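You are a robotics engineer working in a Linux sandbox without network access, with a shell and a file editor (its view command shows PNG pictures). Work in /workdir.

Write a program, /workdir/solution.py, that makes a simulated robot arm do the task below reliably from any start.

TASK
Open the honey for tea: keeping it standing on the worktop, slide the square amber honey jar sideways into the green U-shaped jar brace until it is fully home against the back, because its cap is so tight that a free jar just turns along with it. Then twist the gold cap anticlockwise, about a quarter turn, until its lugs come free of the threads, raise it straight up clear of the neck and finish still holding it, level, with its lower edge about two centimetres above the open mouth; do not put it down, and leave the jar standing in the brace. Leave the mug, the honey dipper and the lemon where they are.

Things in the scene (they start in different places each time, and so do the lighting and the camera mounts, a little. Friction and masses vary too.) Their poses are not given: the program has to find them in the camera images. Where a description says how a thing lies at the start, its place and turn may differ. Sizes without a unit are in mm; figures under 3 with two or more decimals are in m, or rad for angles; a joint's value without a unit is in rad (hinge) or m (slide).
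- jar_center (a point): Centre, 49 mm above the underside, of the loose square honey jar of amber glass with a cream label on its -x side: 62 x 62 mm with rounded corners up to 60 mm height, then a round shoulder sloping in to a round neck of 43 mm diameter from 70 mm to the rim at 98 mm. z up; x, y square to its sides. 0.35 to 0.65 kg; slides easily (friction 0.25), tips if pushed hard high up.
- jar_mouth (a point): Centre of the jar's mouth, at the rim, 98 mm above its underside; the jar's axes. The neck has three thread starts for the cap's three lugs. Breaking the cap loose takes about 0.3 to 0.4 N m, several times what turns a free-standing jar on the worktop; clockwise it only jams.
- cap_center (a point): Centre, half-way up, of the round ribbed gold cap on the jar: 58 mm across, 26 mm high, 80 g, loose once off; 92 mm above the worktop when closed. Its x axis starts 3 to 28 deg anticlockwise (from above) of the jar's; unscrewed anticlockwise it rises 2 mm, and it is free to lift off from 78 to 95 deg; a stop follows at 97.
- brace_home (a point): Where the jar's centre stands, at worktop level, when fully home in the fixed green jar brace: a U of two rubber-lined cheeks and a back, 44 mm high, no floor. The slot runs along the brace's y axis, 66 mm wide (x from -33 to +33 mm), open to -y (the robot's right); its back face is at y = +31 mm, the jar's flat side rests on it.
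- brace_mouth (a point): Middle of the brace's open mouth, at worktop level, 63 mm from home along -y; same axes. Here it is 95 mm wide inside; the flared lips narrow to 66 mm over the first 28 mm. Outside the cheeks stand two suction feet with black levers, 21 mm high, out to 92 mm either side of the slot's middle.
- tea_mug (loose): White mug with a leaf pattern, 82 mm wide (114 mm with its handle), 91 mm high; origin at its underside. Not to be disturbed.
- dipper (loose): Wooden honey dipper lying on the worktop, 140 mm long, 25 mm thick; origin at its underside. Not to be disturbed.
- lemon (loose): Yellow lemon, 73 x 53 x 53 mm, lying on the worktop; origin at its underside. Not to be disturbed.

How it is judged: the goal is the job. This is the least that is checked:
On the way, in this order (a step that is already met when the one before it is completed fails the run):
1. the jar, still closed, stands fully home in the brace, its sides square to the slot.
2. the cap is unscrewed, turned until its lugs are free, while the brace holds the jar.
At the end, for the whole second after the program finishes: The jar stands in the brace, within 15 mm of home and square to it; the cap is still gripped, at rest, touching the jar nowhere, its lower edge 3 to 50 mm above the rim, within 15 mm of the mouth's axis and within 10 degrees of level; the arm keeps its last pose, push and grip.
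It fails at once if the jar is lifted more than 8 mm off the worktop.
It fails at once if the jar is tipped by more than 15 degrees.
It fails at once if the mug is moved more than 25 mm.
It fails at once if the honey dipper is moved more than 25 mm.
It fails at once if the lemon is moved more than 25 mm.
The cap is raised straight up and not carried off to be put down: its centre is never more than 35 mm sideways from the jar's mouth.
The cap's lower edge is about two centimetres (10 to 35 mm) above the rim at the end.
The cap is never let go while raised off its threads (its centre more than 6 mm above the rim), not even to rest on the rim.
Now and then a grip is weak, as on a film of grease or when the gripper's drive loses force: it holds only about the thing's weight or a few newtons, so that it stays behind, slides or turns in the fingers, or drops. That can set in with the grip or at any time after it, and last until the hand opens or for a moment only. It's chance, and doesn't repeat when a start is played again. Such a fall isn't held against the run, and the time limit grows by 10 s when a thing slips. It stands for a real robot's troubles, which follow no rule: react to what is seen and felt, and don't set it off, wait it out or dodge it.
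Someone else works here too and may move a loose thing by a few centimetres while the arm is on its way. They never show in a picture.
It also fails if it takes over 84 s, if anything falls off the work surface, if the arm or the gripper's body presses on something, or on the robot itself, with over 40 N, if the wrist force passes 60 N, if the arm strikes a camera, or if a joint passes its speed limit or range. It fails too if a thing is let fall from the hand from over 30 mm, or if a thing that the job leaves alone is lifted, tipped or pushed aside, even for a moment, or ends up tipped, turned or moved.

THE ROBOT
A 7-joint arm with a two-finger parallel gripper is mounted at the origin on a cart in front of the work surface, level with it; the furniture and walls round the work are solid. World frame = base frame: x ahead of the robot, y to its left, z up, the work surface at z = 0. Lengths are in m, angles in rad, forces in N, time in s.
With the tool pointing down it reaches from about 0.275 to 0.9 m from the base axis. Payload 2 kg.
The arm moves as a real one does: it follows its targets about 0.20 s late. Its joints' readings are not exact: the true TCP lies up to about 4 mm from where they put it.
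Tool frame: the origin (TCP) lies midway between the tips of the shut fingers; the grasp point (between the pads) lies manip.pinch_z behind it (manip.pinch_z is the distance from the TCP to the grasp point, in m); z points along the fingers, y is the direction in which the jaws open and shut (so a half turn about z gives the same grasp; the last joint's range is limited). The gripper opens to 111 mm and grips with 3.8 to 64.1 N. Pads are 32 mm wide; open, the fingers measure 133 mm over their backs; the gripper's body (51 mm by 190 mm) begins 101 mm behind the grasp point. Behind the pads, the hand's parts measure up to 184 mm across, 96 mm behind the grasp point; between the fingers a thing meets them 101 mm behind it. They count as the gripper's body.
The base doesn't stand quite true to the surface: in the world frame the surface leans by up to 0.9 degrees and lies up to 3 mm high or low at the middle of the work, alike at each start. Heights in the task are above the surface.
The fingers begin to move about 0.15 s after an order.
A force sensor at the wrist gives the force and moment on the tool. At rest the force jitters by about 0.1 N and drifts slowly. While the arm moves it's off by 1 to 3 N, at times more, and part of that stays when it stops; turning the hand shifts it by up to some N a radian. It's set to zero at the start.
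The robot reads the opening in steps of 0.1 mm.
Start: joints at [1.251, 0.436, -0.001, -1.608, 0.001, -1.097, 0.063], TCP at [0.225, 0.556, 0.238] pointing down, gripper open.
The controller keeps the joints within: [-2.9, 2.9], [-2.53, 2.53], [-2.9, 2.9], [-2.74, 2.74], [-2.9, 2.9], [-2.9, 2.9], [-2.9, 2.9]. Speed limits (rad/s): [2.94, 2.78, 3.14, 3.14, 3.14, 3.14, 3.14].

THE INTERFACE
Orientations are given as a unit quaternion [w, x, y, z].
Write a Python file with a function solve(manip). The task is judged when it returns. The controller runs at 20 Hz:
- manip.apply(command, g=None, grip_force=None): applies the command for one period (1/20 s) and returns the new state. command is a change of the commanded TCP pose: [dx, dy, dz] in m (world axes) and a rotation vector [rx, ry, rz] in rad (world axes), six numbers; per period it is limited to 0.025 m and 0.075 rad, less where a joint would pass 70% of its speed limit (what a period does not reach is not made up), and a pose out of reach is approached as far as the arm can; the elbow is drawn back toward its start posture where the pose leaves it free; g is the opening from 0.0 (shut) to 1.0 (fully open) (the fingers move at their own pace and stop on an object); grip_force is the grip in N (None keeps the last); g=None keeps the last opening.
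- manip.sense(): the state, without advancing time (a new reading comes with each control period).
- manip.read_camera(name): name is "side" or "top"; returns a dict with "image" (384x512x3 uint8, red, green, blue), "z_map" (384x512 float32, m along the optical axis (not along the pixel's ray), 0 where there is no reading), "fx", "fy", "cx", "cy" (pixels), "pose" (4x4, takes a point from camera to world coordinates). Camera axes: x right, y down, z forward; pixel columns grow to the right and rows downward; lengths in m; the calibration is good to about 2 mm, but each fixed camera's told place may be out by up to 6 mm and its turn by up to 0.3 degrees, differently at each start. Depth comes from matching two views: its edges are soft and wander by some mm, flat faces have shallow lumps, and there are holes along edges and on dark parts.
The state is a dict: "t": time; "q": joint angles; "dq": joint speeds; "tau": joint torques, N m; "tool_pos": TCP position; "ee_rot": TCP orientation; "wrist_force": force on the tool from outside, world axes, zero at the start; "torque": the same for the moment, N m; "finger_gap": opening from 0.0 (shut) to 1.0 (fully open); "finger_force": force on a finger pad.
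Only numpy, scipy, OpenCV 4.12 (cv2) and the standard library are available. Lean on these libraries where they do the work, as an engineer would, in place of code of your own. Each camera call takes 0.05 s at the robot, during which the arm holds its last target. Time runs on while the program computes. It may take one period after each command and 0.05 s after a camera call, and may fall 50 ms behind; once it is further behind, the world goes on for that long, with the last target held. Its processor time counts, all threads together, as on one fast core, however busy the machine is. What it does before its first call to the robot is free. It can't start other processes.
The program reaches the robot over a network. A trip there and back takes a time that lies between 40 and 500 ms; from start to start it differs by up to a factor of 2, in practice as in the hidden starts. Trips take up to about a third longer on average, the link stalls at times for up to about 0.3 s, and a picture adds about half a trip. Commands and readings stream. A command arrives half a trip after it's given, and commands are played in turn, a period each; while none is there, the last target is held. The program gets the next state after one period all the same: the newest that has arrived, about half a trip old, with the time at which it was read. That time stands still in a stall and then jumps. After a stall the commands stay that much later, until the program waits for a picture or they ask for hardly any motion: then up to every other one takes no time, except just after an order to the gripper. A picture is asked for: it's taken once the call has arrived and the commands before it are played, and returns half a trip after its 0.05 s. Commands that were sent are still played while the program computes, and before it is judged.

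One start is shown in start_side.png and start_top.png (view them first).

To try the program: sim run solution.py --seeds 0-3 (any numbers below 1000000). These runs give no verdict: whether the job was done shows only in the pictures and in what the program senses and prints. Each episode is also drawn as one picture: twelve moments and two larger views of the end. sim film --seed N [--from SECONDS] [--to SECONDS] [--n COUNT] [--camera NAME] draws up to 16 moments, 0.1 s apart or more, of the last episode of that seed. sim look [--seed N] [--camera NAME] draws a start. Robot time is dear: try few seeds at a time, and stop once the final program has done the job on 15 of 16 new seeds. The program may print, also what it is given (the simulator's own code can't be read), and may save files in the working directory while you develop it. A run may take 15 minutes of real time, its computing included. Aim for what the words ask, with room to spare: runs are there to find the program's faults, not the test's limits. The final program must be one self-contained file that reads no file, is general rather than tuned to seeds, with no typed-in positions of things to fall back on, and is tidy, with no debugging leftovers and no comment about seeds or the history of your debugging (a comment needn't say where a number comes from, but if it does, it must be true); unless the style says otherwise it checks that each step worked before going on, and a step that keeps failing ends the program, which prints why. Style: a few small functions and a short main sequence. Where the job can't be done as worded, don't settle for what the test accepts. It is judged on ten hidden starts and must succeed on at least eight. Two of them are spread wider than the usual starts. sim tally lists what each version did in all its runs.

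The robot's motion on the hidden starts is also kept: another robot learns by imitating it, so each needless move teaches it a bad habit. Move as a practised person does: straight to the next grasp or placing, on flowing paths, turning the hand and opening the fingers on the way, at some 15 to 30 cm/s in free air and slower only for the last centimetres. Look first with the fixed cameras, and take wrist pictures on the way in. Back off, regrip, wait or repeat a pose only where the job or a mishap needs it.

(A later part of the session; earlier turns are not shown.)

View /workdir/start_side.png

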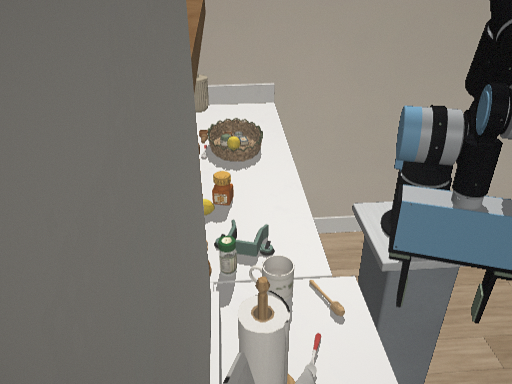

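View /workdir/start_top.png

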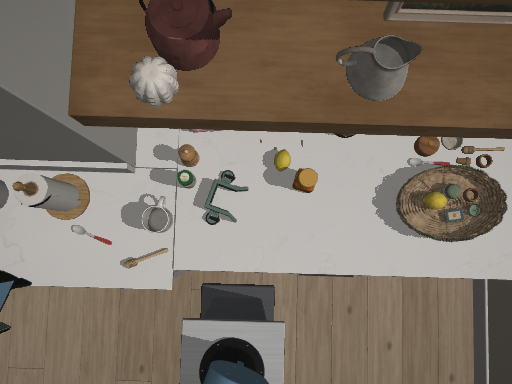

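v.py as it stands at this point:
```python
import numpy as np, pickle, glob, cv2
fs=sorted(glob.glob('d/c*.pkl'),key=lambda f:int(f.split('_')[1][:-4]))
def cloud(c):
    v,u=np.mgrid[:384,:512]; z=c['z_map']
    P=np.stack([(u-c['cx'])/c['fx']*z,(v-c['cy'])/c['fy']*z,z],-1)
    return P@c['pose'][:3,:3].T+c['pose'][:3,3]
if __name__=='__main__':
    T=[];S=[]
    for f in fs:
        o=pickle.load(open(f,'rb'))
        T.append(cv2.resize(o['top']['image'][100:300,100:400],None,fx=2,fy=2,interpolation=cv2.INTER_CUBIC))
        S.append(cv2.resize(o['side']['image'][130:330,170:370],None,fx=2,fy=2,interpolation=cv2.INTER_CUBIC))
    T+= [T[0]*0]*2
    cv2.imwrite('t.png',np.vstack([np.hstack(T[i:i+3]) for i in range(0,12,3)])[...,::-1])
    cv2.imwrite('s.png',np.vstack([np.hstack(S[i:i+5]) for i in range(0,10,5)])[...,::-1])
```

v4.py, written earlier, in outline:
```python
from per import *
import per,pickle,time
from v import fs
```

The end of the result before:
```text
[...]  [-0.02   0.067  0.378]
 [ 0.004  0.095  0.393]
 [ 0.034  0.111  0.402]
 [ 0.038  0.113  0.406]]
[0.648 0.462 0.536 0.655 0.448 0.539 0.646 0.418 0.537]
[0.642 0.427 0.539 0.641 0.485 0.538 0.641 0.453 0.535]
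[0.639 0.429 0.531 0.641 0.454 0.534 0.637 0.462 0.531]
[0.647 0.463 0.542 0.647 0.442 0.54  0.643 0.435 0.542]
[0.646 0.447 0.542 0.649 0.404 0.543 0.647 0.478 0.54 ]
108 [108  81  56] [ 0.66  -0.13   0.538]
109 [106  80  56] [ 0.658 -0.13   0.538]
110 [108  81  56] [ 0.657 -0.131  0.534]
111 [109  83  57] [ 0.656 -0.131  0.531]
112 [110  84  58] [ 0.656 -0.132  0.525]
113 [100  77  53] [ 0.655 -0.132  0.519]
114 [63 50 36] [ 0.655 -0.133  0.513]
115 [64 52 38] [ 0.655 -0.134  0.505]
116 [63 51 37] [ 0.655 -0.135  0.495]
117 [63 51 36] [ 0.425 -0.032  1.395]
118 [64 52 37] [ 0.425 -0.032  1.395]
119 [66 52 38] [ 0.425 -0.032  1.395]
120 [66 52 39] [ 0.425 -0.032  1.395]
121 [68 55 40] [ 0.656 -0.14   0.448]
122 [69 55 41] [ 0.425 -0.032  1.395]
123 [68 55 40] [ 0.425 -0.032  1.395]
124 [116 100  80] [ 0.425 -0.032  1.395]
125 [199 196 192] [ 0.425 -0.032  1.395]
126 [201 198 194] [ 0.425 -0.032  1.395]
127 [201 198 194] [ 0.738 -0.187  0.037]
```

```bash
cd /workdir; cat > vis.py <<'E'
# ---------------------------------------------------------------- shapes

def turned(xy, yaw):
    c, s = np.cos(yaw), np.sin(yaw)
    return np.asarray(xy) @ np.array([[c, s], [-s, c]])


def ring(half, corner, z):
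    """A level square with rounded corners; a circle when corner == half."""
    a = (np.arange(20) + 0.5) * np.pi / 10
    unit = np.c_[np.cos(a), np.sin(a)]
    return np.c_[corner * unit + (half - corner) * np.sign(unit), np.full(20, z)]


def wall(a, b):
    """Top face of the brace wall that stands to the left of the line from a to b."""
    out = turned(np.subtract(b, a), np.pi / 2)
    out *= 0.010 / np.linalg.norm(out)
    return np.c_[[a, b, b + out, a + out], np.full(4, 0.044)]


def mkjar(R=.008,H=.052,B=.002,C=.002,T=.105,S=.028,L=.079):
    BODY = np.vstack([ring(0.031-B, R, 0), ring(0.031, R, B), ring(0.031, R, H), ring(S, S, 0.060)])
    NECK = np.vstack([ring(0.0215, 0.0215, z) for z in (0.060, 0.098)])
    CAP = np.vstack([ring(0.029, 0.029, L), ring(0.029, 0.029, T-C), ring(0.029-C, 0.029-C, T)])
    return [BODY,NECK,CAP]
JAR = BODY,NECK,CAP = mkjar()
SLOT = [(-0.0475, -0.063), (-0.033, -0.035), (-0.033, 0.031), (0.033, 0.031), (0.033, -0.035), (0.0475, -0.063)]
BRACE = [wall(a, b) for a, b in zip(SLOT, SLOT[1:])]


def placed(solid, pose):
    return np.c_[turned(solid[:, :2], pose[2]) + pose[:2], solid[:, 2]]


# ---------------------------------------------------------------- vision

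def project(cam, points):
    p = (points - cam["pose"][:3, 3]) @ cam["pose"][:3, :3]
    return p[..., :2] / p[..., 2:] * (cam["fx"], cam["fy"]) + (cam["cx"], cam["cy"])


def cloud(cam):
    z = cam["z_map"]
    v, u = np.indices(z.shape)
    p = np.dstack([(u - cam["cx"]) / cam["fx"] * z, (v - cam["cy"]) / cam["fy"] * z, z])
    return p @ cam["pose"][:3, :3].T + cam["pose"][:3, 3]


def blobs(mask, least):
    """The connected parts of a mask with at least so many pixels, largest first."""
    _, labels, stats, _ = cv2.connectedComponentsWithStats(mask.astype(np.uint8))
    area = stats[:, cv2.CC_STAT_AREA]
    return [labels == i for i in np.argsort(-area) if i and area[i] >= least]


def outside(cam, solids, pose, pixels):
    """How far each pixel lies outside the outline of the convex solids (negative within)."""
    distances = []
    for solid in solids:
        hull = cv2.convexHull(project(cam, placed(solid, pose)).astype(np.float32))[:, 0]
        normal = (np.roll(hull, -1, 0) - hull)[:, ::-1] * (1, -1)
        normal /= np.linalg.norm(normal, axis=1, keepdims=True) + 1e-9
        distances.append((pixels @ normal.T - (hull * normal).sum(1)).max(-1))
    return np.min(distances, 0)


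def window(cam, solids, pose):
    uv = project(cam, placed(np.vstack(solids), pose)).astype(int)
    return np.dstack(np.meshgrid(*map(np.arange, uv.min(0) - 3, uv.max(0) + 5)))


def sample(image, pixels):
    return cv2.remap(image, np.float32(pixels), None, cv2.INTER_LINEAR, borderMode=cv2.BORDER_REPLICATE)


def search(cam, solids, pose, score, reach):
    """Shift the pose, by up to reach pixels, to where the solids cover the highest score."""
    grid = window(cam, solids, pose)
    template = np.float32(outside(cam, solids, pose, grid) < 0)
    area = np.dstack(np.meshgrid(*map(np.arange, grid[0, 0] - reach, grid[-1, -1] + reach + 1)))
    best = cv2.minMaxLoc(cv2.matchTemplate(sample(score, area), template, cv2.TM_CCORR))[3]
    middle = placed(np.vstack(solids), pose).mean(0)
    goal = project(cam, middle) + best - reach
    ray = cam["pose"][:3, :3] @ np.r_[(goal - (cam["cx"], cam["cy"])) / (cam["fx"], cam["fy"]), 1]
    eye = cam["pose"][:3, 3]
    return pose + np.r_[(eye + ray * (middle[2] - eye[2]) / ray[2] - middle)[:2], 0]


def edges(cam, solids, pose, image, width):
    grid = window(cam, solids, pose)
    dist = outside(cam, solids, pose, grid)
    band = np.abs(dist) < width - 0.3
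    normal = np.dstack(np.gradient(dist)[::-1])[band]
    pixels, dist = grid[band], dist[band, None]
    here, inner, outer = sample(image, [pixels, pixels - (dist + width) * normal, pixels + (width - dist) * normal])
    contrast = np.linalg.norm(inner - outer, axis=1) + 1e-6
    share = np.clip(((here - outer) * (inner - outer)).sum(1) / contrast ** 2, 0, 1)
    return pixels, share, np.minimum(contrast / 80, 1)


def refine(cam, solids, pose, image, widths):
    """Fit the outline to the image's edges; returns the pose and the misfit (0 to about 0.5)."""
    unit = np.array([0.003, 0.003, 0.08])
    for width in widths:
        pixels, share, weight = edges(cam, solids, pose, image, width)
        fit = least_squares(
            lambda x: weight * (np.clip(0.5 - outside(cam, solids, pose + (x - 1) * unit, pixels) / width, 0, 1) - share),
            np.ones(3), diff_step=0.02, loss="cauchy", f_scale=0.25, max_nfev=5, xtol=0.01)
        pose = pose + (fit.x - 1) * unit
    return pose, np.linalg.norm(fit.fun) / np.linalg.norm(weight)

def balanced(cam):
    rgb = np.float32(cam["image"])
    return np.moveaxis(rgb * np.float32(200 / np.median(rgb[::4,::4][np.abs(cloud(cam)[::4,::4,2])<.02], 0)), 2, 0)
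E
cat > v6.py <<'E'
import cv2,numpy as np,pickle,time
from scipy.optimize import least_squares
exec(open('vis.py').read())
from v import fs
from v4 import draw
D=[];k=[1000,1000,57.3];Bs=[]
for f in fs:
    o=pickle.load(open(f,'rb'));c=o['top'];t=time.process_time()
    pts=cloud(c);z=pts[...,2];r,g,b=balanced(c)
    m=blobs((g-r>7)&(z>-.02)&(z<.07),150)[0]
    xy=pts[m][:,:2];ax=np.linalg.eigh(np.cov(xy.T))[1][:,1];p0=np.r_[xy.mean(0),np.arctan(ax[1]/ax[0])]
    p=search(c,BRACE,p0,np.clip(g-r,0,12),10)
    br,eb=refine(c,BRACE,p,np.dstack([g-r]*3)*3,(1.8,1.4,1.3));t1=time.process_time()
    Bs.append(draw(c,BRACE,br,5,36))
    cand=[];im=np.float32(c['image'])
    for m in blobs((r-b>25)&(abs(z-.105)<.02),120):
        xy=np.median(pts[m],0)[:2]
        if xy[1]<br[1]:
            for a in (0,.4,.8,1.2):
                p=search(c,JAR,np.r_[xy,a],np.clip((r-b)/(r+30)-.16,-.05,.05),4)
                cand.append(refine(c,JAR,p,im,(2.5,1.8)))
    j,ej=min(cand,key=lambda x:x[1]);j,ej=refine(c,JAR,j,im,(1.5,1.3));t2=time.process_time()
    s=o['side'];r,g,b=balanced(s);im=np.float32(s['image'])
    p=search(s,[BODY],j,np.clip((r-g)/(r+10)-.18,-.07,.07),18)
    js,es=refine(s,JAR,p,im,(2.5,1.5,1.3))
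    print((p0*k).round(1),(br*k).round(1),eb.round(2),[(round(a[2]*57.3%90),round(float(e),2)) for a,e in cand],((p-js)*k).round(1),'%.2f %.2f %.2f'%(t1-t,t2-t1,time.process_time()-t2))
    D.append([c,j,s,js])
p=np.array([.008,.052,.002,.002,.105,.028,.079])
for it in range(6):
    J=mkjar(*p)
    for d in D:
        for i in(0,2): d[i+1]=refine(d[i],J,d[i+1],np.float32(d[i]['image']),(1.3,))[0]
    E=[(c,j,*edges(c,J,j,np.float32(c['image']),1.3)) for d in D for c,j in (d[:2],d[2:])]
    def r(x):
        J=mkjar(*x/1000)
        return np.concatenate([w*(np.clip(.5-outside(c,J,j,px)/1.3,0,1)-seen) for c,j,px,seen,w in E])
    res=least_squares(r,p*1000,diff_step=.003,loss='cauchy',f_scale=.25);p=res.x/1000;print(res.x.round(1),res.fun.std())
rows=[]
for (c,j,s,js),B in zip(D,Bs):
    print((j*k).round(1),((js-j)*k).round(1),refine(c,J,j,np.float32(c['image']),(1.3,))[1].round(2),refine(s,J,js,np.float32(s['image']),(1.3,))[1].round(2))
    rows.append(np.vstack([B,cv2.resize(draw(s,J,js,8,24),(320,384))]))
cv2.imwrite('t.png',np.vstack([np.hstack(rows[:5]),np.hstack(rows[5:])])[...,::-1])
E
OMP_NUM_THREADS=1 python v6.py
```

View /workdir/t.png

```text
[460.4 -53.  -19.2] [460.2 -55.4 -19.7] 0.33 [(85, 0.22), (83, 0.25), (44, 0.38), (85, 0.22)] [-1.7 -4.2 -1.1] 0.04 0.05 0.02
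[486.7  40.4  13. ] [489.6  35.4  14. ] 0.29 [(3, 0.14), (3, 0.16), (36, 0.36), (2, 0.15)] [-0.2 -5.1  1.6] 0.03 0.05 0.02
[457.9 103.6 -18.7] [458.3  97.7 -18.5] 0.28 [(73, 0.16), (10, 0.32), (73, 0.16), (73, 0.16)] [ 0.3 -8.9 -3.1] 0.03 0.05 0.02
[493.2  69.1   0.6] [4.961e+02 6.490e+01 3.000e-01] 0.25 [(15, 0.19), (15, 0.19), (15, 0.19), (6, 0.31)] [-1.6 -4.7  0.8] 0.03 0.05 0.02
[521.8  -8.2 -17.8] [517.3 -11.7 -15.7] 0.24 [(71, 0.21), (26, 0.4), (70, 0.21), (71, 0.21)] [ 0.5 -4.7 -2.7] 0.03 0.05 0.02
[489.9 -41.   -5.4] [488.4 -47.1  -8.5] 0.24 [(61, 0.15), (40, 0.33), (61, 0.15), (61, 0.15)] [  3.3 -13.2  -3.5] 0.03 0.05 0.02
[489.9 -19.9  -8.8] [491.3 -25.3  -7.5] 0.26 [(82, 0.15), (2, 0.25), (61, 0.31), (82, 0.15)] [-1.2 -8.2 -0.8] 0.03 0.05 0.02
[467.9  44.4  -2.3] [467.   40.6  -0.6] 0.35 [(72, 0.16), (23, 0.35), (73, 0.16), (72, 0.15)] [ 0.5 -6.1 -1.4] 0.03 0.05 0.02
[529.1  -2.7   8.4] [532.2  -5.6   8.1] 0.31 [(33, 0.16), (32, 0.17), (32, 0.16), (33, 0.19)] [  0.9 -11.    1.1] 0.03 0.05 0.02
[ 443.7 -127.5    8.9] [ 442.3 -130.6    9.9] 0.27 [(0, 0.34), (34, 0.23), (38, 0.22), (59, 0.32)] [  1.5 -10.1   0.4] 0.03 0.05 0.02
[  8.3  52.    3.    3.9 105.1  28.5  78.1] 0.16714020564868412
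[  8.4  52.    3.4   4.1 105.   28.6  78.1] 0.16612179731665233
[  8.5  52.    3.5   3.8 104.7  28.6  78.1] 0.16509138877903373
[  8.5  52.1   3.6   3.9 104.7  28.6  78.2] 0.16494327698015332
[  8.5  52.1   3.6   3.9 104.7  28.6  78.2] 0.1651576242599313
[  8.5  52.1   3.6   3.9 104.7  28.6  78.2] 0.16534639752805713
[ 565.6 -203.    84.7] [-5.2 19.3  0.9] 0.19 0.17
[ 361.5 -250.9    2.5] [ 2.  -9.9 -1.3] 0.13 0.14
[ 449.9 -356.2  -17. ] [10.8  9.7  3. ] 0.17 0.13
[ 482.2 -322.7   15.1] [-2.3 -3.  -0.8] 0.21 0.18
[ 499.  -144.2  -19.9] [ 3.5 18.2  2.4] 0.21 0.17
[ 474.2 -410.6   60.3] [3.7 4.7 3.8] 0.15 0.18
[ 540.1 -269.7   -8.8] [-2.3  9.5  0.7] 0.17 0.12
[ 494.4 -348.    72.4] [-0.7  5.7  1.1] 0.15 0.18
[ 551.4 -305.3   32.5] [ -1.4 -11.6  -0.3] 0.16 0.17
[ 537.6 -241.5   36.7] [-0.9 23.   1.1] 0.19 0.16
```

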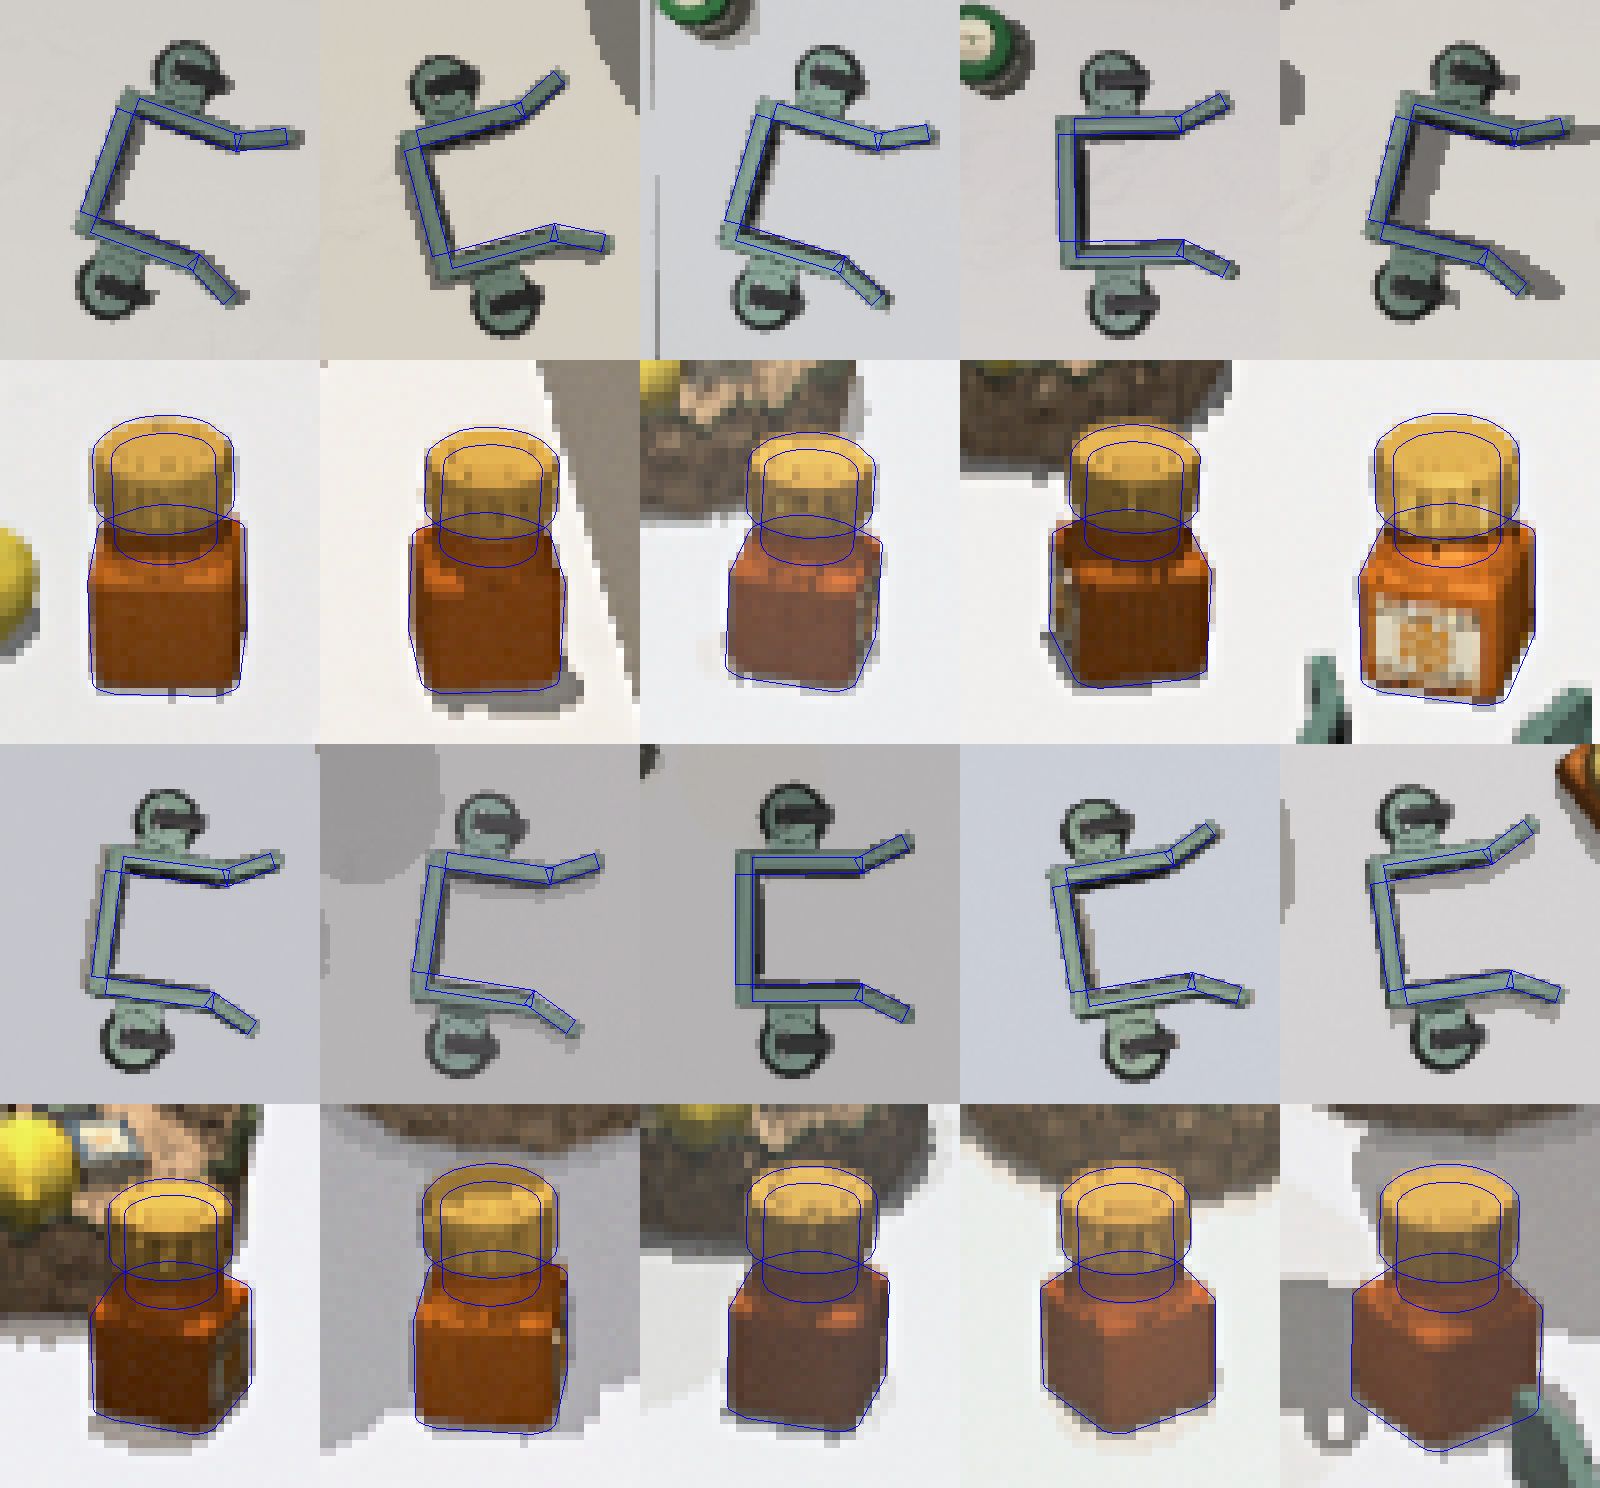

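```bash
cd /workdir; cat > v7.py <<'E'
import cv2,numpy as np,pickle,time
from scipy.optimize import least_squares
exec(open('vis.py').read())
from v import fs
from v4 import draw
def mk(a,b,y1,kn,lx,ly,W):
    S=[[(-b,.033),(b,.033),(b,y1),(-b,y1)]]
    for s in(-1,1):
        S+=[[(s*a,y1),(s*b,y1),(s*b,kn),(s*a,kn)],[(s*a,kn),(s*(a+W*.89),kn+W*.46),(s*(lx+W*.89),ly+W*.46),(s*lx,ly)]]
    return [np.c_[w,np.full(4,.044)] for w in S]
p=np.array([.034,.045,.043,-.035,.049,-.064,.010]);D=[];k=[1000,1000,57.3]
for f in fs:
    o=pickle.load(open(f,'rb'));c=o['top']
    pts=cloud(c);z=pts[...,2];r,g,b=balanced(c)
    m=blobs((g-r>7)&(z>-.02)&(z<.07),150)[0]
    xy=pts[m][:,:2];ax=np.linalg.eigh(np.cov(xy.T))[1][:,1];p0=np.r_[xy.mean(0),np.arctan(ax[1]/ax[0])]
    im=np.dstack([g-r]*3)*3
    D.append([c,im,refine(c,mk(*p),search(c,mk(*p),p0,np.clip(g-r,0,12),10),im,(1.8,1.4,1.3))[0],p0,np.clip(g-r,0,12)])
for it in range(6):
    B=mk(*p)
    for d in D:d[2]=refine(d[0],B,d[2],d[1],(1.3,))[0]
    E=[(c,j,*edges(c,B,j,im,1.3)) for c,im,j,_,_ in D]
    res=least_squares(lambda x:np.concatenate([w*(np.clip(.5-outside(c,mk(*x/1000),j,px)/1.3,0,1)-seen) for c,j,px,seen,w in E]),p*1000,diff_step=.003,loss='cauchy',f_scale=.25);p=res.x/1000;print(res.x.round(1),res.fun.std())
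R=[]
for c,im,j,p0,sc in D:
    j2,e=refine(c,B,search(c,B,p0,sc,10),im,(1.8,1.4,1.3));print((j*k).round(1),((j2-j)*k).round(1),e.round(2));R.append(draw(c,B,j2,6,36))
cv2.imwrite('t.png',np.vstack([np.hstack(R[:5]),np.hstack(R[5:])])[...,::-1])
E
OMP_NUM_THREADS=1 python v7.py
```

View /workdir/t.png

```text
[ 35.3  46.1  43.2 -33.7  49.7 -64.8   9.4] 0.11635980461226439
[ 35.4  46.3  43.4 -32.6  49.7 -64.7   9.2] 0.10341882306989522
[ 35.5  46.3  43.5 -32.3  49.8 -64.5   9.1] 0.09993266759912425
[ 35.5  46.3  43.7 -32.2  49.8 -64.4   9.1] 0.09815061191695382
[ 35.5  46.3  43.8 -32.1  49.8 -64.3   9.1] 0.09710479150643275
[ 35.5  46.3  43.8 -32.   49.8 -64.3   9.1] 0.09659664406450924
[459.4 -57.9 -19.8] [-0. -0.  0.] 0.09
[488.6  32.4  15.2] [-0. -0. -0.] 0.1
[455.7  95.8 -17.4] [-0. -0. -0.] 0.1
[494.3  62.3   1.7] [ 0. -0. -0.] 0.1
[518.7 -14.7 -16.7] [-0. -0. -0.] 0.1
[490.1 -50.   -9.7] [-0. -0. -0.] 0.11
[488.5 -27.6  -6. ] [ 0. -0. -0.] 0.11
[467.4  37.8  -0.8] [ 0. -0. -0.] 0.11
[531.1  -8.4   9.1] [-0. -0.  0.] 0.12
[ 444.7 -132.9    8.7] [-0. -0.  0.] 0.1
```

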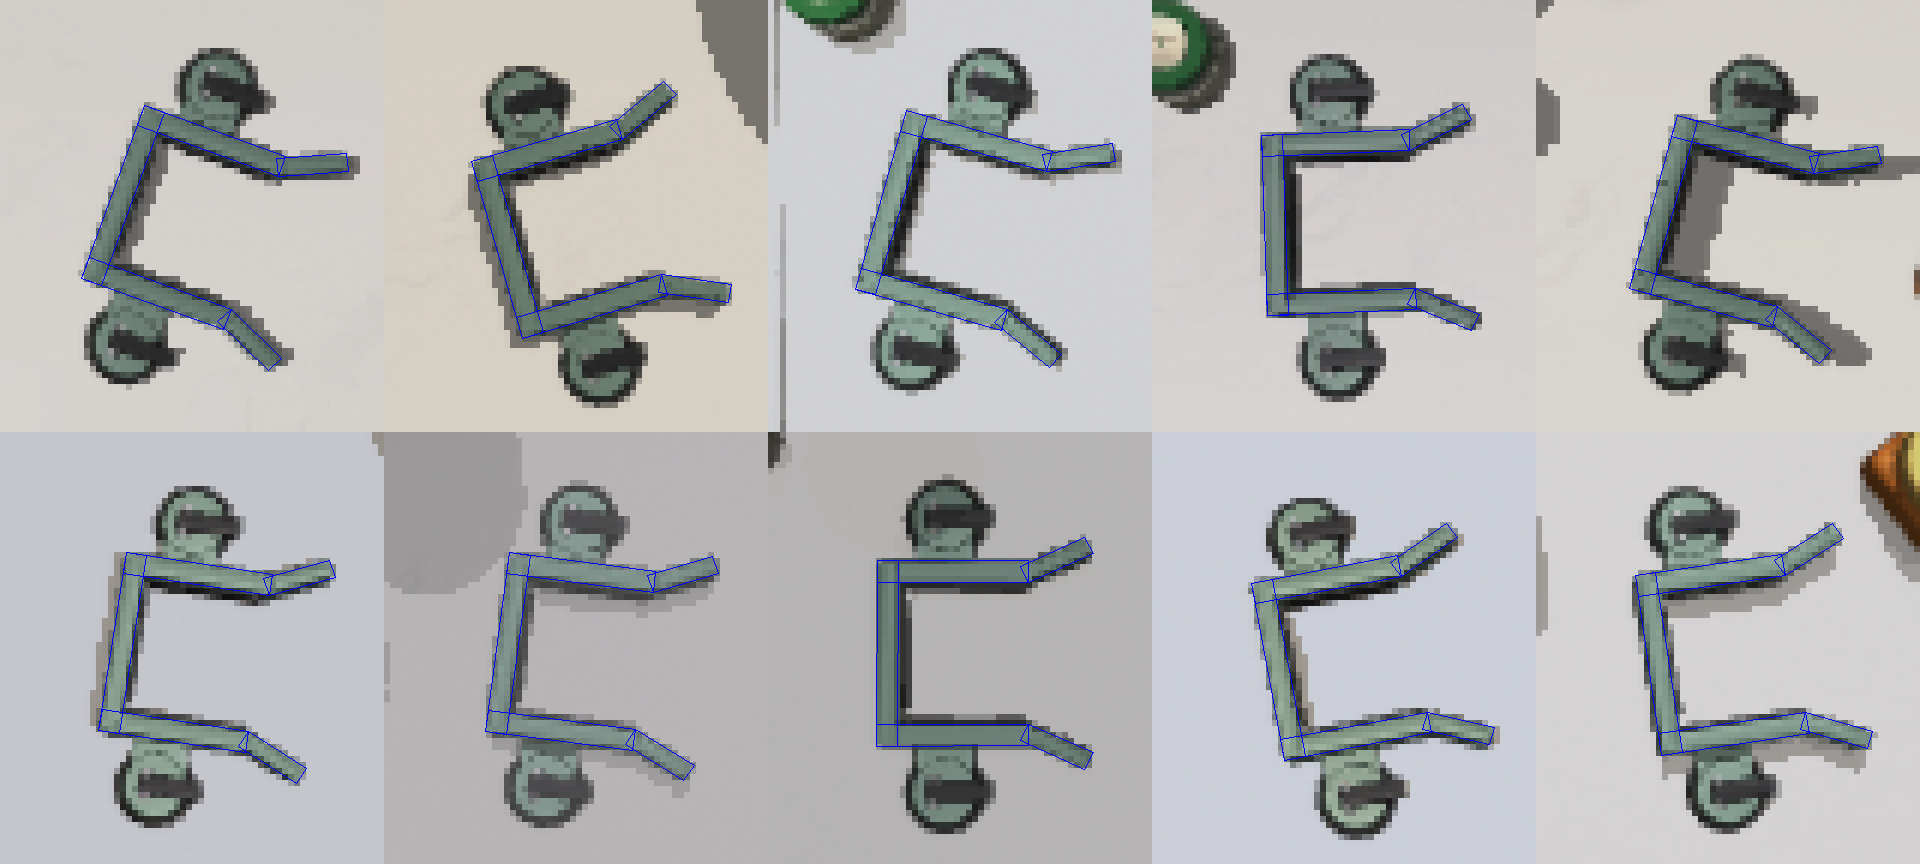

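```bash
cd /workdir; cat > solution.py <<'E'
"""Open the honey jar: hold it by its cap, slide it into the brace, unscrew the cap and raise it.

Poses of things are (x, y, yaw). The hand's pose is (x, y, z, yaw, lean) of the point between
the pads that meets the cap's centre; lean tips the wrist back about the jaws' axis.
"""
import cv2
import numpy as np
from scipy.optimize import least_squares
from scipy.spatial import KDTree
from scipy.spatial.transform import Rotation

DT = 0.05
DEG = np.pi / 180
TRIES = 4

CAP_WIDTH = 0.058
CAP_Z = 0.092           # centre of the closed cap
HOVER_Z = 0.150
THREAD_RISE = 0.002
CAP_LIFT = 0.039        # from closed to the lower edge 20 mm above the rim
ENTRY = 0.110           # from home to where the jar is lined up before the lips

FULL_GAP = 0.111
TIP_DEPTH = 0.016       # fingertips below the cap's centre
SENSOR_ARM = 0.22       # from the wrist sensor to the pads
WRIST_ARM = 0.35        # from the wrist joint to the pads
GRIP = 55.0

# Rate at which the hand gives way to a load: m/s per N along x, y, z and rad/s per N m about z.
GIVE = np.array([0.0005, 0.0005, 0.0003, 0.2])
SLACK = np.array([0.5, 0.5, 1.0, 0.06])     # loads too small to give way to


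class Mishap(Exception):
    """A step did not work."""


def check(ok, why):
    if not ok:
        raise Mishap(why)


# ------------------------------------------------------------------ shapes

def turned(xy, yaw):
    c, s = np.cos(yaw), np.sin(yaw)
    return np.asarray(xy) @ np.array([[c, s], [-s, c]])


def placed(points, pose):
    return np.c_[turned(points[:, :2], pose[2]) + pose[:2], points[:, 2]]


def squared(angle, least=-45 * DEG):
    """The angle modulo a quarter turn, counted from least."""
    return (angle - least) % (90 * DEG) + least


def lofted(*levels):
    """Points of a convex solid; each level is a rounded square (half width, corner radius, z)."""
    angles = (np.arange(20) + 0.5) * 18 * DEG
    unit = np.c_[np.cos(angles), np.sin(angles)]
    return np.vstack([np.c_[r * unit + (half - r) * np.sign(unit), np.full(20, z)] for half, r, z in levels])


# What the cameras see of the jar and of the brace's green top faces, in mm.
BODY = lofted((27.5, 8.5, 0), (31, 8.5, 3.5), (31, 8.5, 52), (28.5, 28.5, 60)) / 1000
NECK = lofted((21.5, 21.5, 60), (21.5, 21.5, 98)) / 1000
CAP = lofted((29, 29, 79), (29, 29, 101), (25, 25, 105)) / 1000
JAR = [BODY, NECK, CAP]
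HALF_BRACE = [[(0, 33), (46.3, 33), (46.3, 43.8), (0, 43.8)],
              [(35.5, 43.8), (46.3, 43.8), (46.3, -32), (35.5, -32)],
              [(35.5, -32), (43.6, -27.8), (57.9, -60.1), (49.8, -64.3)]]
BRACE = [np.array([(side * x, y, 44) for x, y in face]) / 1000 for face in HALF_BRACE[1:] for side in (-1, 1)]
BRACE.append(np.array([(side * x, y, 44) for x, y in HALF_BRACE[0] for side in (-1, 1)]) / 1000)


# ------------------------------------------------------------------ fitting outlines to pictures

def project(cam, points):
    p = (points - cam["pose"][:3, 3]) @ cam["pose"][:3, :3]
    return p[..., :2] / p[..., 2:] * (cam["fx"], cam["fy"]) + (cam["cx"], cam["cy"])


def rays(cam, pixels):
    xy = (pixels - (cam["cx"], cam["cy"])) / (cam["fx"], cam["fy"])
    return xy @ cam["pose"][:3, :2].T + cam["pose"][:3, 2]


def pixel_grid(low, high):
    return np.dstack(np.meshgrid(*map(np.arange, low, high)))


def sample(image, pixels):
    return cv2.remap(image, np.float32(pixels), None, cv2.INTER_LINEAR, borderMode=cv2.BORDER_REPLICATE)


def blobs(mask, least):
    """The connected parts of a mask that have at least so many pixels, largest first."""
    _, labels, stats, _ = cv2.connectedComponentsWithStats(np.uint8(mask))
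    area = stats[:, cv2.CC_STAT_AREA]
    return [labels == i for i in np.argsort(-area) if i and area[i] >= least]


def window(cam, solids, pose):
    uv = project(cam, placed(np.vstack(solids), pose)).astype(int)
    return pixel_grid(uv.min(0) - 3, uv.max(0) + 5)


def outside(cam, solids, pose, pixels):
    """How many pixels each pixel lies outside the outline of the convex solids (negative within)."""
    distances = []
    for solid in solids:
        hull = cv2.convexHull(np.float32(project(cam, placed(solid, pose))))[:, 0]
        normal = (np.roll(hull, -1, 0) - hull)[:, ::-1] * (1, -1)
        normal /= np.linalg.norm(normal, axis=1, keepdims=True) + 1e-9
        distances.append((pixels @ normal.T - (hull * normal).sum(1)).max(-1))
    return np.min(distances, 0)


def search(cam, solids, pose, score, reach):
    """Shift the pose, by up to reach pixels, to where the solids cover the highest score."""
    grid = window(cam, solids, pose)
    template = np.float32(outside(cam, solids, pose, grid) < 0)
    area = sample(score, pixel_grid(grid[0, 0] - reach, grid[-1, -1] + reach + 1))
    best = cv2.minMaxLoc(cv2.matchTemplate(area, template, cv2.TM_CCORR))[3]
    middle, eye = placed(np.vstack(solids), pose).mean(0), cam["pose"][:3, 3]
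    ray = rays(cam, project(cam, middle) + best - reach)
    return pose + np.r_[(eye + ray * (middle[2] - eye[2]) / ray[2] - middle)[:2], 0]


def refine(cam, solids, pose, image, widths=(2.5, 1.6, 1.3)):
    """Fit the outline to the image's edges in ever narrower bands; returns (misfit, pose)."""
    unit = np.array([0.003, 0.003, 0.08])
    for width in widths:
        grid = window(cam, solids, pose)
        distance = outside(cam, solids, pose, grid)
        band = np.abs(distance) < width - 0.3
        pixels, d, normal = grid[band], distance[band, None], np.dstack(np.gradient(distance)[::-1])[band]
        here, inner, outer = sample(image, [pixels, pixels - (width + d) * normal, pixels + (width - d) * normal])
        contrast = np.linalg.norm(inner - outer, axis=1) + 1e-6
        covered = np.clip(((here - outer) * (inner - outer)).sum(1) / contrast ** 2, 0, 1)
        weight = np.minimum(contrast / 80, 1)

        def misfit(x):
            expected = 0.5 - outside(cam, solids, pose + (x - 1) * unit, pixels) / width
            return weight * (np.clip(expected, 0, 1) - covered)

        fit = least_squares(misfit, np.ones(3), diff_step=0.02, loss="cauchy", f_scale=0.25, max_nfev=5, xtol=0.01)
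        pose = pose + (fit.x - 1) * unit
    return np.linalg.norm(fit.fun) / np.linalg.norm(weight), pose


# ------------------------------------------------------------------ finding things

def picture(manip, name, shift=(0, 0)):
    """A camera reading, its told place shifted, with world points and white-balanced colours."""
    cam = dict(manip.read_camera(name))
    cam["pose"] = np.array(cam["pose"])
    cam["pose"][:2, 3] += shift
    cam["image"] = np.float32(cam["image"])
    depth = cam["z_map"]
    cam["points"] = cam["pose"][:3, 3] + rays(cam, pixel_grid((0, 0), depth.shape[::-1])) * depth[..., None]
    worktop = cam["image"][np.abs(cam["points"][..., 2]) < 0.025][::16]
    cam["rgb"] = cv2.split(cam["image"] * np.float32(200 / np.median(worktop, 0)))
    return cam


def find_brace(top):
    r, g, _ = top["rgb"]
    fits = []
    for blob in blobs((g - r > 7) & (np.abs(top["points"][..., 2] - 0.025) < 0.045), 150)[:3]:
        xy = top["points"][blob][:, :2]
        feet = np.linalg.eigh(np.cov(xy.T))[1][:, 1]
        pose = search(top, BRACE, np.r_[xy.mean(0), np.arctan(feet[1] / feet[0])], np.clip(g - r, 0, 12), 10)
        fits.append(refine(top, BRACE, pose, 3 * np.dstack([g - r] * 3), (1.8, 1.8, 1.4, 1.3)))
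    misfit, brace = min(fits, key=lambda fit: fit[0], default=(1, None))
    check(misfit < 0.3, "the brace is not to be seen")
    return brace


def find_jar(top, brace):
    """The jar is the warm-coloured thing of its height and outline on the brace's open side."""
    r, _, b = top["rgb"]
    warm = np.clip((r - b) / (r + 30) - 0.16, -0.05, 0.05)
    fits = []
    for blob in blobs((r - b > 25) & (np.abs(top["points"][..., 2] - 0.105) < 0.025), 120):
        xy = np.median(top["points"][blob], 0)[:2]
        if turned(xy - brace[:2], -brace[2])[1] < 0.02 and np.linalg.norm(xy) < 0.85:
            for yaw in np.arange(0, 90, 18) * DEG:
                fits.append(refine(top, JAR, search(top, JAR, np.r_[xy, yaw], warm, 4), top["image"], (2.5, 1.8)))
    misfit, jar = min(fits, key=lambda fit: fit[0], default=(1, None))
    check(misfit < 0.33, "the jar is not to be seen")
    return refine(top, JAR, jar, top["image"], (1.5, 1.3))[1]


def track_jar(side, jar):
    """Find the jar again in the side camera, within some centimetres of where it should be."""
    r, g, _ = side["rgb"]
    amber = np.where(g > r + 4, 0, np.clip((r - g) / (r + 10) - 0.18, -0.07, 0.07))
    start = search(side, [BODY], jar, amber, 24)
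    fits = [refine(side, JAR, start + (0, 0, turn * DEG), side["image"]) for turn in (0, -22, 22, 45)]
    misfit, pose = min(fits, key=lambda fit: fit[0])
    return pose if misfit < 0.85 * fits[0][0] else fits[0][1]


def hand_error(side, state):
    """How far, across the line of sight, the near finger is seen from where the joints put it."""
    tool = Rotation.from_quat(state["ee_rot"], scalar_first=True)
    middle = state["tool_pos"] + tool.apply([0, -0.061, 0])
    finger = tool.apply([(x, y, z) for x in (-0.016, 0.016) for y in (-0.0055, 0.0055) for z in (0, -0.055)])
    finger[:, 2] += middle[2]
    told = np.r_[middle[:2], 0]
    dark = np.clip(45 - side["image"].mean(2), -25, 25)
    seen = refine(side, [finger], search(side, [finger], told, dark, 7), side["image"])[1]
    across = tool.apply([1, 0, 0])[:2]
    return across * ((seen - told)[:2] @ across)


def cap_lift(side, brace):
    """How far the cap is seen above its closed place on the jar in the brace."""
    r, g, b = side["rgb"]
    gold = (r - b > 0.2 * r + 8) & (g - b > 0.55 * (r - b))
    score = np.float32(np.where(gold, 1, np.where(r < 35, 0, -1)))
    lifts = np.arange(-0.006, 0.07, 0.001)
    grid = window(side, [CAP + (0, 0, lifts[0]), CAP + (0, 0, lifts[-1])], brace)
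    score = sample(score, grid)
    totals = [(score * np.clip(0.5 - outside(side, [CAP + (0, 0, z)], brace, grid), 0, 1)).sum() for z in lifts]
    check(max(totals) > 40, "the cap is not to be seen over the jar")
    return lifts[np.argmax(totals)]


class Scene:
    """What the cameras have shown, in the top camera's coordinates."""

    def __init__(self, manip):
        self.manip = manip
        top, side = picture(manip, "top"), picture(manip, "side")
        self.brace = find_brace(top)
        self.survey(top)
        self.side_shift = (self.jar - track_jar(side, self.jar))[:2]
        self.eye = side["pose"][:2, 3] + self.side_shift
        self.hand_error = np.zeros(2)
        x, y, z = top["points"].reshape(-1, 3).T
        shelf = x[(x > 0.5) & (np.abs(y + 0.2) < 0.3) & (np.abs(z - 0.5) < 0.1)]
        self.shelf_x = np.percentile(shelf, 2) if len(shelf) > 100 else np.inf

    def survey(self, top):
        """Locate the jar and all that stands in its way."""
        self.jar = find_jar(top, self.brace)
        z = top["points"][..., 2]
        standing = cv2.erode(np.uint8((z > 0.025) & (z < 0.15)), np.ones((2, 2))) > 0
        things = top["points"][standing][:, :2]
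        things = things[np.linalg.norm(things - self.jar[:2], axis=1) > 0.055]
        self.obstacles = KDTree(np.vstack([things, placed(np.vstack(BRACE), self.brace)[:, :2]]))

    def side(self):
        return picture(self.manip, "side", self.side_shift)


# ------------------------------------------------------------------ moving

def timed(waypoints, speeds, spin=1.0, blend=0.5):
    """One pose per period through the waypoints, with corners, start and stop rounded over blend s."""
    waypoints = np.array(waypoints)
    legs = np.diff(waypoints, axis=0)
    spans = np.maximum(np.linalg.norm(legs[:, :3], axis=1) / speeds, np.abs(legs[:, 3:]).max(1) / spin)
    times = np.r_[0, np.cumsum(spans + 1e-6)]
    kernel = np.hanning(round(blend / DT) + 2)[1:-1]
    ticks = np.arange(2 - len(kernel), times[-1] / DT + len(kernel)) * DT
    return np.transpose([np.convolve(np.interp(ticks, times, w), kernel / kernel.sum(), "valid") for w in waypoints.T])


class Hand:
    """Streams poses to the arm and keeps track of the load on the fingers."""

    def __init__(self, manip):
        self.manip = manip
        self.state = manip.sense()
        self.tcp = np.array(self.state["tool_pos"])
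        self.tool = Rotation.from_quat(self.state["ee_rot"], scalar_first=True)
        self.pose = self.measured()
        self.tare = np.zeros(4)
        self.holding = False

    def measured(self):
        tool = Rotation.from_quat(self.state["ee_rot"], scalar_first=True)
        yaw, pitch, _ = tool.as_euler("ZYX")
        return np.r_[self.state["tool_pos"] - tool.apply([0, 0, TIP_DEPTH]), yaw, -pitch]

    def load(self):
        """Force and twisting moment; the sideways force is taken from the steadier bending moment."""
        axis, moment = self.tool.apply([0, 0, 1]), self.state["torque"]
        force = np.cross(moment, axis) / SENSOR_ARM + axis * (self.state["wrist_force"] @ axis)
        return np.r_[force, -moment @ axis] - self.tare

    def gap(self):
        return self.state["finger_gap"] * FULL_GAP

    def on_cap(self):
        return abs(self.gap() - CAP_WIDTH) < 0.004

    def firm(self):
        return self.on_cap() and self.state["finger_force"] > 0.6 * GRIP

    def step(self, pose, gap=None):
        tool = Rotation.from_euler("ZYX", [pose[3], -pose[4], np.pi])
        tcp = pose[:3] + tool.apply([0, 0, TIP_DEPTH])
        command = np.r_[tcp - self.tcp, (tool * self.tool.inv()).as_rotvec()]
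        self.state = self.manip.apply(command, None if gap is None else gap / FULL_GAP, GRIP)
        self.pose, self.tcp, self.tool = np.array(pose), tcp, tool

    def follow(self, path, give=np.zeros((4, 4)), want=np.zeros(4), until=None):
        """Run a path, giving way toward the wanted load in the directions that give projects on.

        Returns True if it was cut short because until(load) held.
        """
        offset = np.zeros(5)
        for pose in path:
            excess = self.load() - want
            offset[:4] += DT * GIVE * (give @ (excess - np.clip(excess, -SLACK, SLACK)))
            self.step(pose + offset)
            check(not self.holding or self.firm(), "the grip gave way")
            if until and until(self.load()):
                return True
        return False

    def wait(self, seconds, **how):
        return self.follow([self.pose] * round(seconds / DT), **how)

    def open(self, gap):
        self.holding = False
        self.step(self.pose, gap)
        check(self.wait(2.0, until=lambda _: self.gap() > gap - 0.008), "the fingers do not open")

    def grip(self):
        """Close on the cap, once more if the first grip is weak."""
        for _ in range(2):
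            self.step(self.pose, 0.0)
            loads = []
            self.wait(0.25, until=lambda load: loads.append(load))
            self.tare += np.mean(loads[2:], 0)
            if self.wait(1.0, until=lambda _: self.firm()):
                self.wait(0.15)
            if self.firm():
                self.holding = True
                return
            check(self.on_cap(), "the fingers missed the cap")
            self.open(0.080)
        raise Mishap("the grip stays weak")


# ------------------------------------------------------------------ the steps of the job

def pose_over_jar(scene, z):
    """Jaws along the side camera's line of sight, leaning back if the wrist would near the shelf."""
    x, y = scene.jar[:2] - scene.hand_error
    sight = scene.eye - scene.jar[:2]
    bearing = max(np.arctan2(-y, x), 0)
    wrist_x = x + 0.115 * np.sin(bearing) + 0.045 * np.cos(bearing)
    lean = np.clip((wrist_x + 0.025 - scene.shelf_x) / WRIST_ARM, 0, 15 * DEG)
    return np.array([x, y, z, np.arctan2(-sight[0], sight[1]), lean])


def take_jar(hand, scene):
    """Come over the jar, see whether it is still there and how the fingers line up, and grip the cap."""
    hand.follow(timed([hand.pose, pose_over_jar(scene, HOVER_Z)], 0.30, blend=0.7))
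    side = scene.side()
    scene.hand_error = hand_error(side, hand.manip.sense())
    change = track_jar(side, scene.jar) - scene.jar
    change[2] = squared(change[2])
    if np.linalg.norm(change[:2]) > 0.008 or abs(change[2]) > 8 * DEG:
        scene.jar = scene.jar + change
    path = [hand.pose, pose_over_jar(scene, HOVER_Z - 0.015), pose_over_jar(scene, CAP_Z)]
    blocked = hand.follow(timed(path, [0.15, 0.10], blend=0.4), until=lambda load: load[2] > 10)
    check(not blocked, "a finger landed on something")
    hand.grip()


def route(scene):
    """A short curve from the jar to the entry that ends along the slot and keeps clear of things."""
    inward = turned([0, 1], scene.brace[2])
    start, end = scene.jar[:2], scene.brace[:2] - ENTRY * inward
    low, high = np.minimum(start, end) - 0.09, np.maximum(start, end) + 0.09
    controls = np.linspace(low, high, 25)[pixel_grid((0, 0), (25, 25)), [0, 1]].reshape(-1, 1, 2)
    u = np.linspace(0, 1, 16)[:, None]
    curves = (1 - u) ** 2 * start + 2 * u * (1 - u) * controls + u ** 2 * end
    steps = np.diff(curves, axis=1)
    lengths = np.linalg.norm(steps, axis=2) + 1e-9
    crowding = 0.07 - np.minimum(scene.obstacles.query(curves, distance_upper_bound=0.07)[0], 0.07)
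    askew = 1 - steps[:, -1] @ inward / lengths[:, -1]
    return curves[np.argmin(lengths.sum(1) + 0.05 * askew + 40 * (crowding ** 2).sum(1))]


def line_up(hand, scene):
    """Slide the jar to the entry, squaring it on the way, and see that it came along."""
    here = turned(scene.jar[:2] - scene.brace[:2], -scene.brace[2])
    turn = squared(scene.brace[2] - scene.jar[2], -55 * DEG)
    if abs(here[0]) < 0.005 and here[1] > -ENTRY and abs(turn) < 5 * DEG:
        return
    curve = route(scene)
    path = hand.pose + np.c_[curve - curve[0], np.outer(np.linspace(0, 1, len(curve)), [0, turn, 0])]
    blocked = hand.follow(timed(path, 0.18, blend=0.6), np.diag([0, 0, 1, 0]),
                          until=lambda load: np.linalg.norm(load[:2]) > 12)
    check(not blocked, "the jar ran into something")
    scene.jar = np.r_[curve[-1], scene.brace[2]]
    error = track_jar(scene.side(), scene.jar) - scene.jar
    across, along = turned(error[:2], -scene.brace[2])
    check(abs(across) < 0.010 and abs(along) < 0.030 and abs(squared(error[2])) < 10 * DEG,
          "the jar slipped in the fingers")


def push_home(hand, scene):
    """Slide the jar in, letting the cheeks guide it, until the back is felt."""
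    inward = np.r_[turned([0, 1], scene.brace[2]), 0, 0]
    give = np.eye(4) - np.outer(inward, inward)
    home = np.r_[scene.brace[:2] - scene.hand_error, hand.pose[2:]]
    to_go = (home - hand.pose)[:4] @ inward
    marks = [max(-to_go, mark) for mark in (-0.080, -0.055, -0.005)] + [0.020]
    path = [hand.pose] + [home + mark * np.r_[inward, 0] for mark in marks]
    touched = hand.follow(timed(path, [0.07, 0.04, 0.07, 0.007], blend=0.4), give,
                          until=lambda load: load @ inward < -5.5)
    touch = (hand.measured() - home)[:4] @ inward
    check(touched, "the jar does not reach the back of the brace")
    check(touch > -0.016, "the jar jammed short of home")
    ease = (hand.measured() - hand.pose)[:4] @ inward
    hand.follow(timed([hand.pose, hand.pose + ease * np.r_[inward, 0]], 0.05, blend=0.2), give)


def look_again(hand, scene):
    """Let go of the jar and move out of the top camera's way to find it anew."""
    hand.open(FULL_GAP)
    above = np.r_[hand.measured()[:2], HOVER_Z + 0.02, hand.pose[3:]]
    aside = np.r_[0.40, max(scene.brace[1], 0) + 0.17, HOVER_Z + 0.04, 0, 0]
    hand.follow(timed([hand.pose, above, aside], [0.15, 0.30]))
    scene.survey(picture(hand.manip, "top"))


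def seat_jar(hand, scene, again):
    if again:
        look_again(hand, scene)
    take_jar(hand, scene)
    line_up(hand, scene)
    push_home(hand, scene)


def unscrew(hand, scene, again):
    """Turn the cap to its stop and back a little, to the middle of the range where its lugs are free."""
    give, want = np.diag([1, 1, 1, 0]), np.r_[turned([0, -2.0], scene.brace[2]), 0.5, 0]
    quick = hand.pose + (0, 0, 0.8 * THREAD_RISE, 66 * DEG, 0)
    far = quick + (0, 0, 0.2 * THREAD_RISE, 44 * DEG, 0)
    spins = np.array([25 if again else 55, 18]) * DEG
    stopped = hand.follow(timed([hand.pose, quick, far], 0.1, spins), give, want, until=lambda load: load[3] < -0.5)
    check(stopped, "the cap turned in the fingers")
    free = np.r_[hand.pose[:3], hand.measured()[3] - 15 * DEG, hand.pose[4]]
    hand.follow(timed([hand.pose, free], 0.1, 45 * DEG, 0.3), give, want)


def raise_cap(hand, scene, lift):
    """Raise the cap from the given lift, trying over the first millimetres whether the jar comes too."""
    give, up = np.diag([1, 1, 0, 0]), np.array([0, 0, 1, 0, 0])
    top_z = hand.pose[2] + CAP_LIFT - lift
    hand.follow(timed([hand.pose, hand.pose + 0.005 * up], 0.03, blend=0.2), give)
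    hand.wait(0.45, give=give)
    if hand.load()[2] < -3.0:
        hand.follow(timed([hand.pose, hand.pose - 0.005 * up], 0.03, blend=0.2))
        return False
    hand.follow(timed([hand.pose, hand.pose + (top_z - hand.pose[2]) * up], 0.06, blend=0.4), give)
    hand.wait(0.3)
    check(abs(cap_lift(scene.side(), scene.brace) - CAP_LIFT) < 0.008, "the cap slid in the fingers")
    hand.wait(DT)
    return True


def regrip(hand, scene, seat):
    """Set the cap back on its threads if it is still held, and take it anew; returns its lift."""
    hand.holding = False
    hand.wait(0.3)
    lift = max(cap_lift(scene.side(), scene.brace), THREAD_RISE)
    if hand.on_cap() and lift > 0.008:
        down = hand.pose - (0, 0, lift, 0, 0)
        hand.follow(timed([hand.pose, down], 0.02), np.diag([1, 1, 0, 0]), until=lambda load: load[2] > 5)
        hand.wait(0.3)
        lift = max(cap_lift(scene.side(), scene.brace), THREAD_RISE)
    hand.open(0.085)
    hand.follow(timed([hand.pose, seat + (0, 0, lift, 0, 0)], 0.06))
    hand.grip()
    return lift


def retried(step):
    """Run step(again) until it works."""
    for attempt in range(TRIES):
        try:
            return step(attempt > 0)
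        except Mishap as mishap:
            print(f"Try {attempt + 1}: {mishap}.")
            last = mishap
    raise last


def open_jar(hand, scene):
    seat, loose = hand.pose, False

    def attempt(again):
        nonlocal loose
        lift = regrip(hand, scene, np.r_[seat[:3], hand.pose[3] if loose else seat[3], seat[4]]) if again else THREAD_RISE
        if not loose:
            unscrew(hand, scene, again)
        loose = True
        loose = raise_cap(hand, scene, lift)
        check(loose, "the lugs still hold the jar")

    retried(attempt)


def solve(manip):
    hand = Hand(manip)
    try:
        scene = retried(lambda _: Scene(manip))
        retried(lambda again: seat_jar(hand, scene, again))
        open_jar(hand, scene)
        print("The jar is open and the cap is held above it.")
    except Mishap as mishap:
        print(f"Giving up: {mishap}.")
E
cat > mkdev.py <<'E'
import sys
extra=open(sys.argv[1]).read() if len(sys.argv)>1 else ''
open('dev.py','w').write(open('solution.py').read()+'''

import pickle,os,time
LOG=[];PICS=[];TAG=['start'];EV=[]
def _w(name,show=None):
    f=globals()[name]
    def g(*a,**k):
        if show is None: TAG[0]=name
        r=f(*a,**k)
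        if show: EV.append('%.1f %s %s'%(LOG[-1][1] if LOG else 0,name,show(r,*a)))
        return r
    globals()[name]=g
K=np.array([1e3,1e3,57.3])
for n in 'take_jar line_up push_home look_again unscrew raise_cap regrip'.split(): _w(n)
_w('find_brace',lambda r,*a:(r*K).round(1)); _w('find_jar',lambda r,*a:(r*K).round(1))
_w('track_jar',lambda r,s,j:(np.r_[(r-j)[:2],squared((r-j)[2])]*K).round(1))
_w('hand_error',lambda r,*a:(r*1e3).round(1)); _w('cap_lift',lambda r,*a:round(r*1e3,1))
_step=Hand.step
def step(self,pose,gap=None):
    _step(self,pose,gap);s=self.state
    LOG.append((TAG[0],s['t'],*self.pose,*self.measured(),*self.load(),self.gap(),s['finger_force'],*s['wrist_force'],*s['q']))
Hand.step=step
_pic=picture
def picture(manip,name,shift=(0,0)):
    c=_pic(manip,name,shift);PICS.append((name,TAG[0],{k:v for k,v in c.items() if k not in('points','rgb')},manip.sense()));return c
_solve=solve
def solve(manip):
    try:_solve(manip)
    finally:
        print(' | '.join(EV));f='L/r%d.pkl'%os.getpid();print(f)
        pickle.dump((LOG,PICS,EV),open('/workdir/'+f,'wb'))
'''+extra)
E
cat > pl.py <<'E'
import pickle,sys,numpy as np
log,pics,ev=pickle.load(open(sys.argv[1],'rb'));n=int(sys.argv[2]);t0=float(sys.argv[3]) if len(sys.argv)>3 else 0;t1=float(sys.argv[4]) if len(sys.argv)>4 else 99
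k=np.array([1e3,1e3,1e3,57.3])
for r in log[::n]:
    if t0<=r[1]<=t1: print('%-5s %5.2f|%6.1f %6.1f %5.1f %5.1f|%6.1f %6.1f %5.1f %5.1f|%5.1f %5.1f %5.1f %5.2f|%.1f %.0f'%(r[0][:5],r[1],*np.array(r[2:6])*k,*np.array(r[7:11])*k,*r[12:16],r[16]*1e3,r[17]))
E
python mkdev.py; sim run dev.py --seeds 0-1
```

```text
seed 0: ran (18.07 s, 0.34 s of it while the program computed)
  peaks (forces smoothed over 0.04 s; joint_speed as a share of its limit): {'wrist_N': 14.98, 'joint_speed': 0.28}
  printed:
    The jar is open and the cap is held above it.
    0.0 find_brace [459.4 -57.9 -19.8] | 0.0 find_jar [ 565.6 -203.    84.7] | 0.0 track_jar [-5.2 19.2  0.9] | 4.0 hand_error [-0.5 -0. ] | 4.0 track_jar [ 0.1 -3.5  0.6] | 7.4 track_jar [  3.3 -10.8   1.7] | 16.4 cap_lift 41.0
    L/r1262.pkl
seed 1: ran (17.4 s, 0.34 s of it while the program computed)
  peaks (forces smoothed over 0.04 s; joint_speed as a share of its limit): {'wrist_N': 10.72, 'joint_speed': 0.32}
  printed:
    The jar is open and the cap is held above it.
    0.0 find_brace [488.6  32.4  15.2] | 0.0 find_jar [ 361.5 -250.9   92.5] | 0.0 track_jar [ 2.1 -9.8 -1.3] | 4.0 hand_error [-7.9  1.1] | 4.0 track_jar [-0.1 -1.  -1.3] | 7.9 track_jar [-2.2  1.4 -2.3] | 15.6 cap_lift 38.0
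    L/r1263.pkl
seed 0 drawn, picture: /workdir/pics/film_13_0.png
seed 1 drawn, picture: /workdir/pics/film_13_1.png
2 run
```

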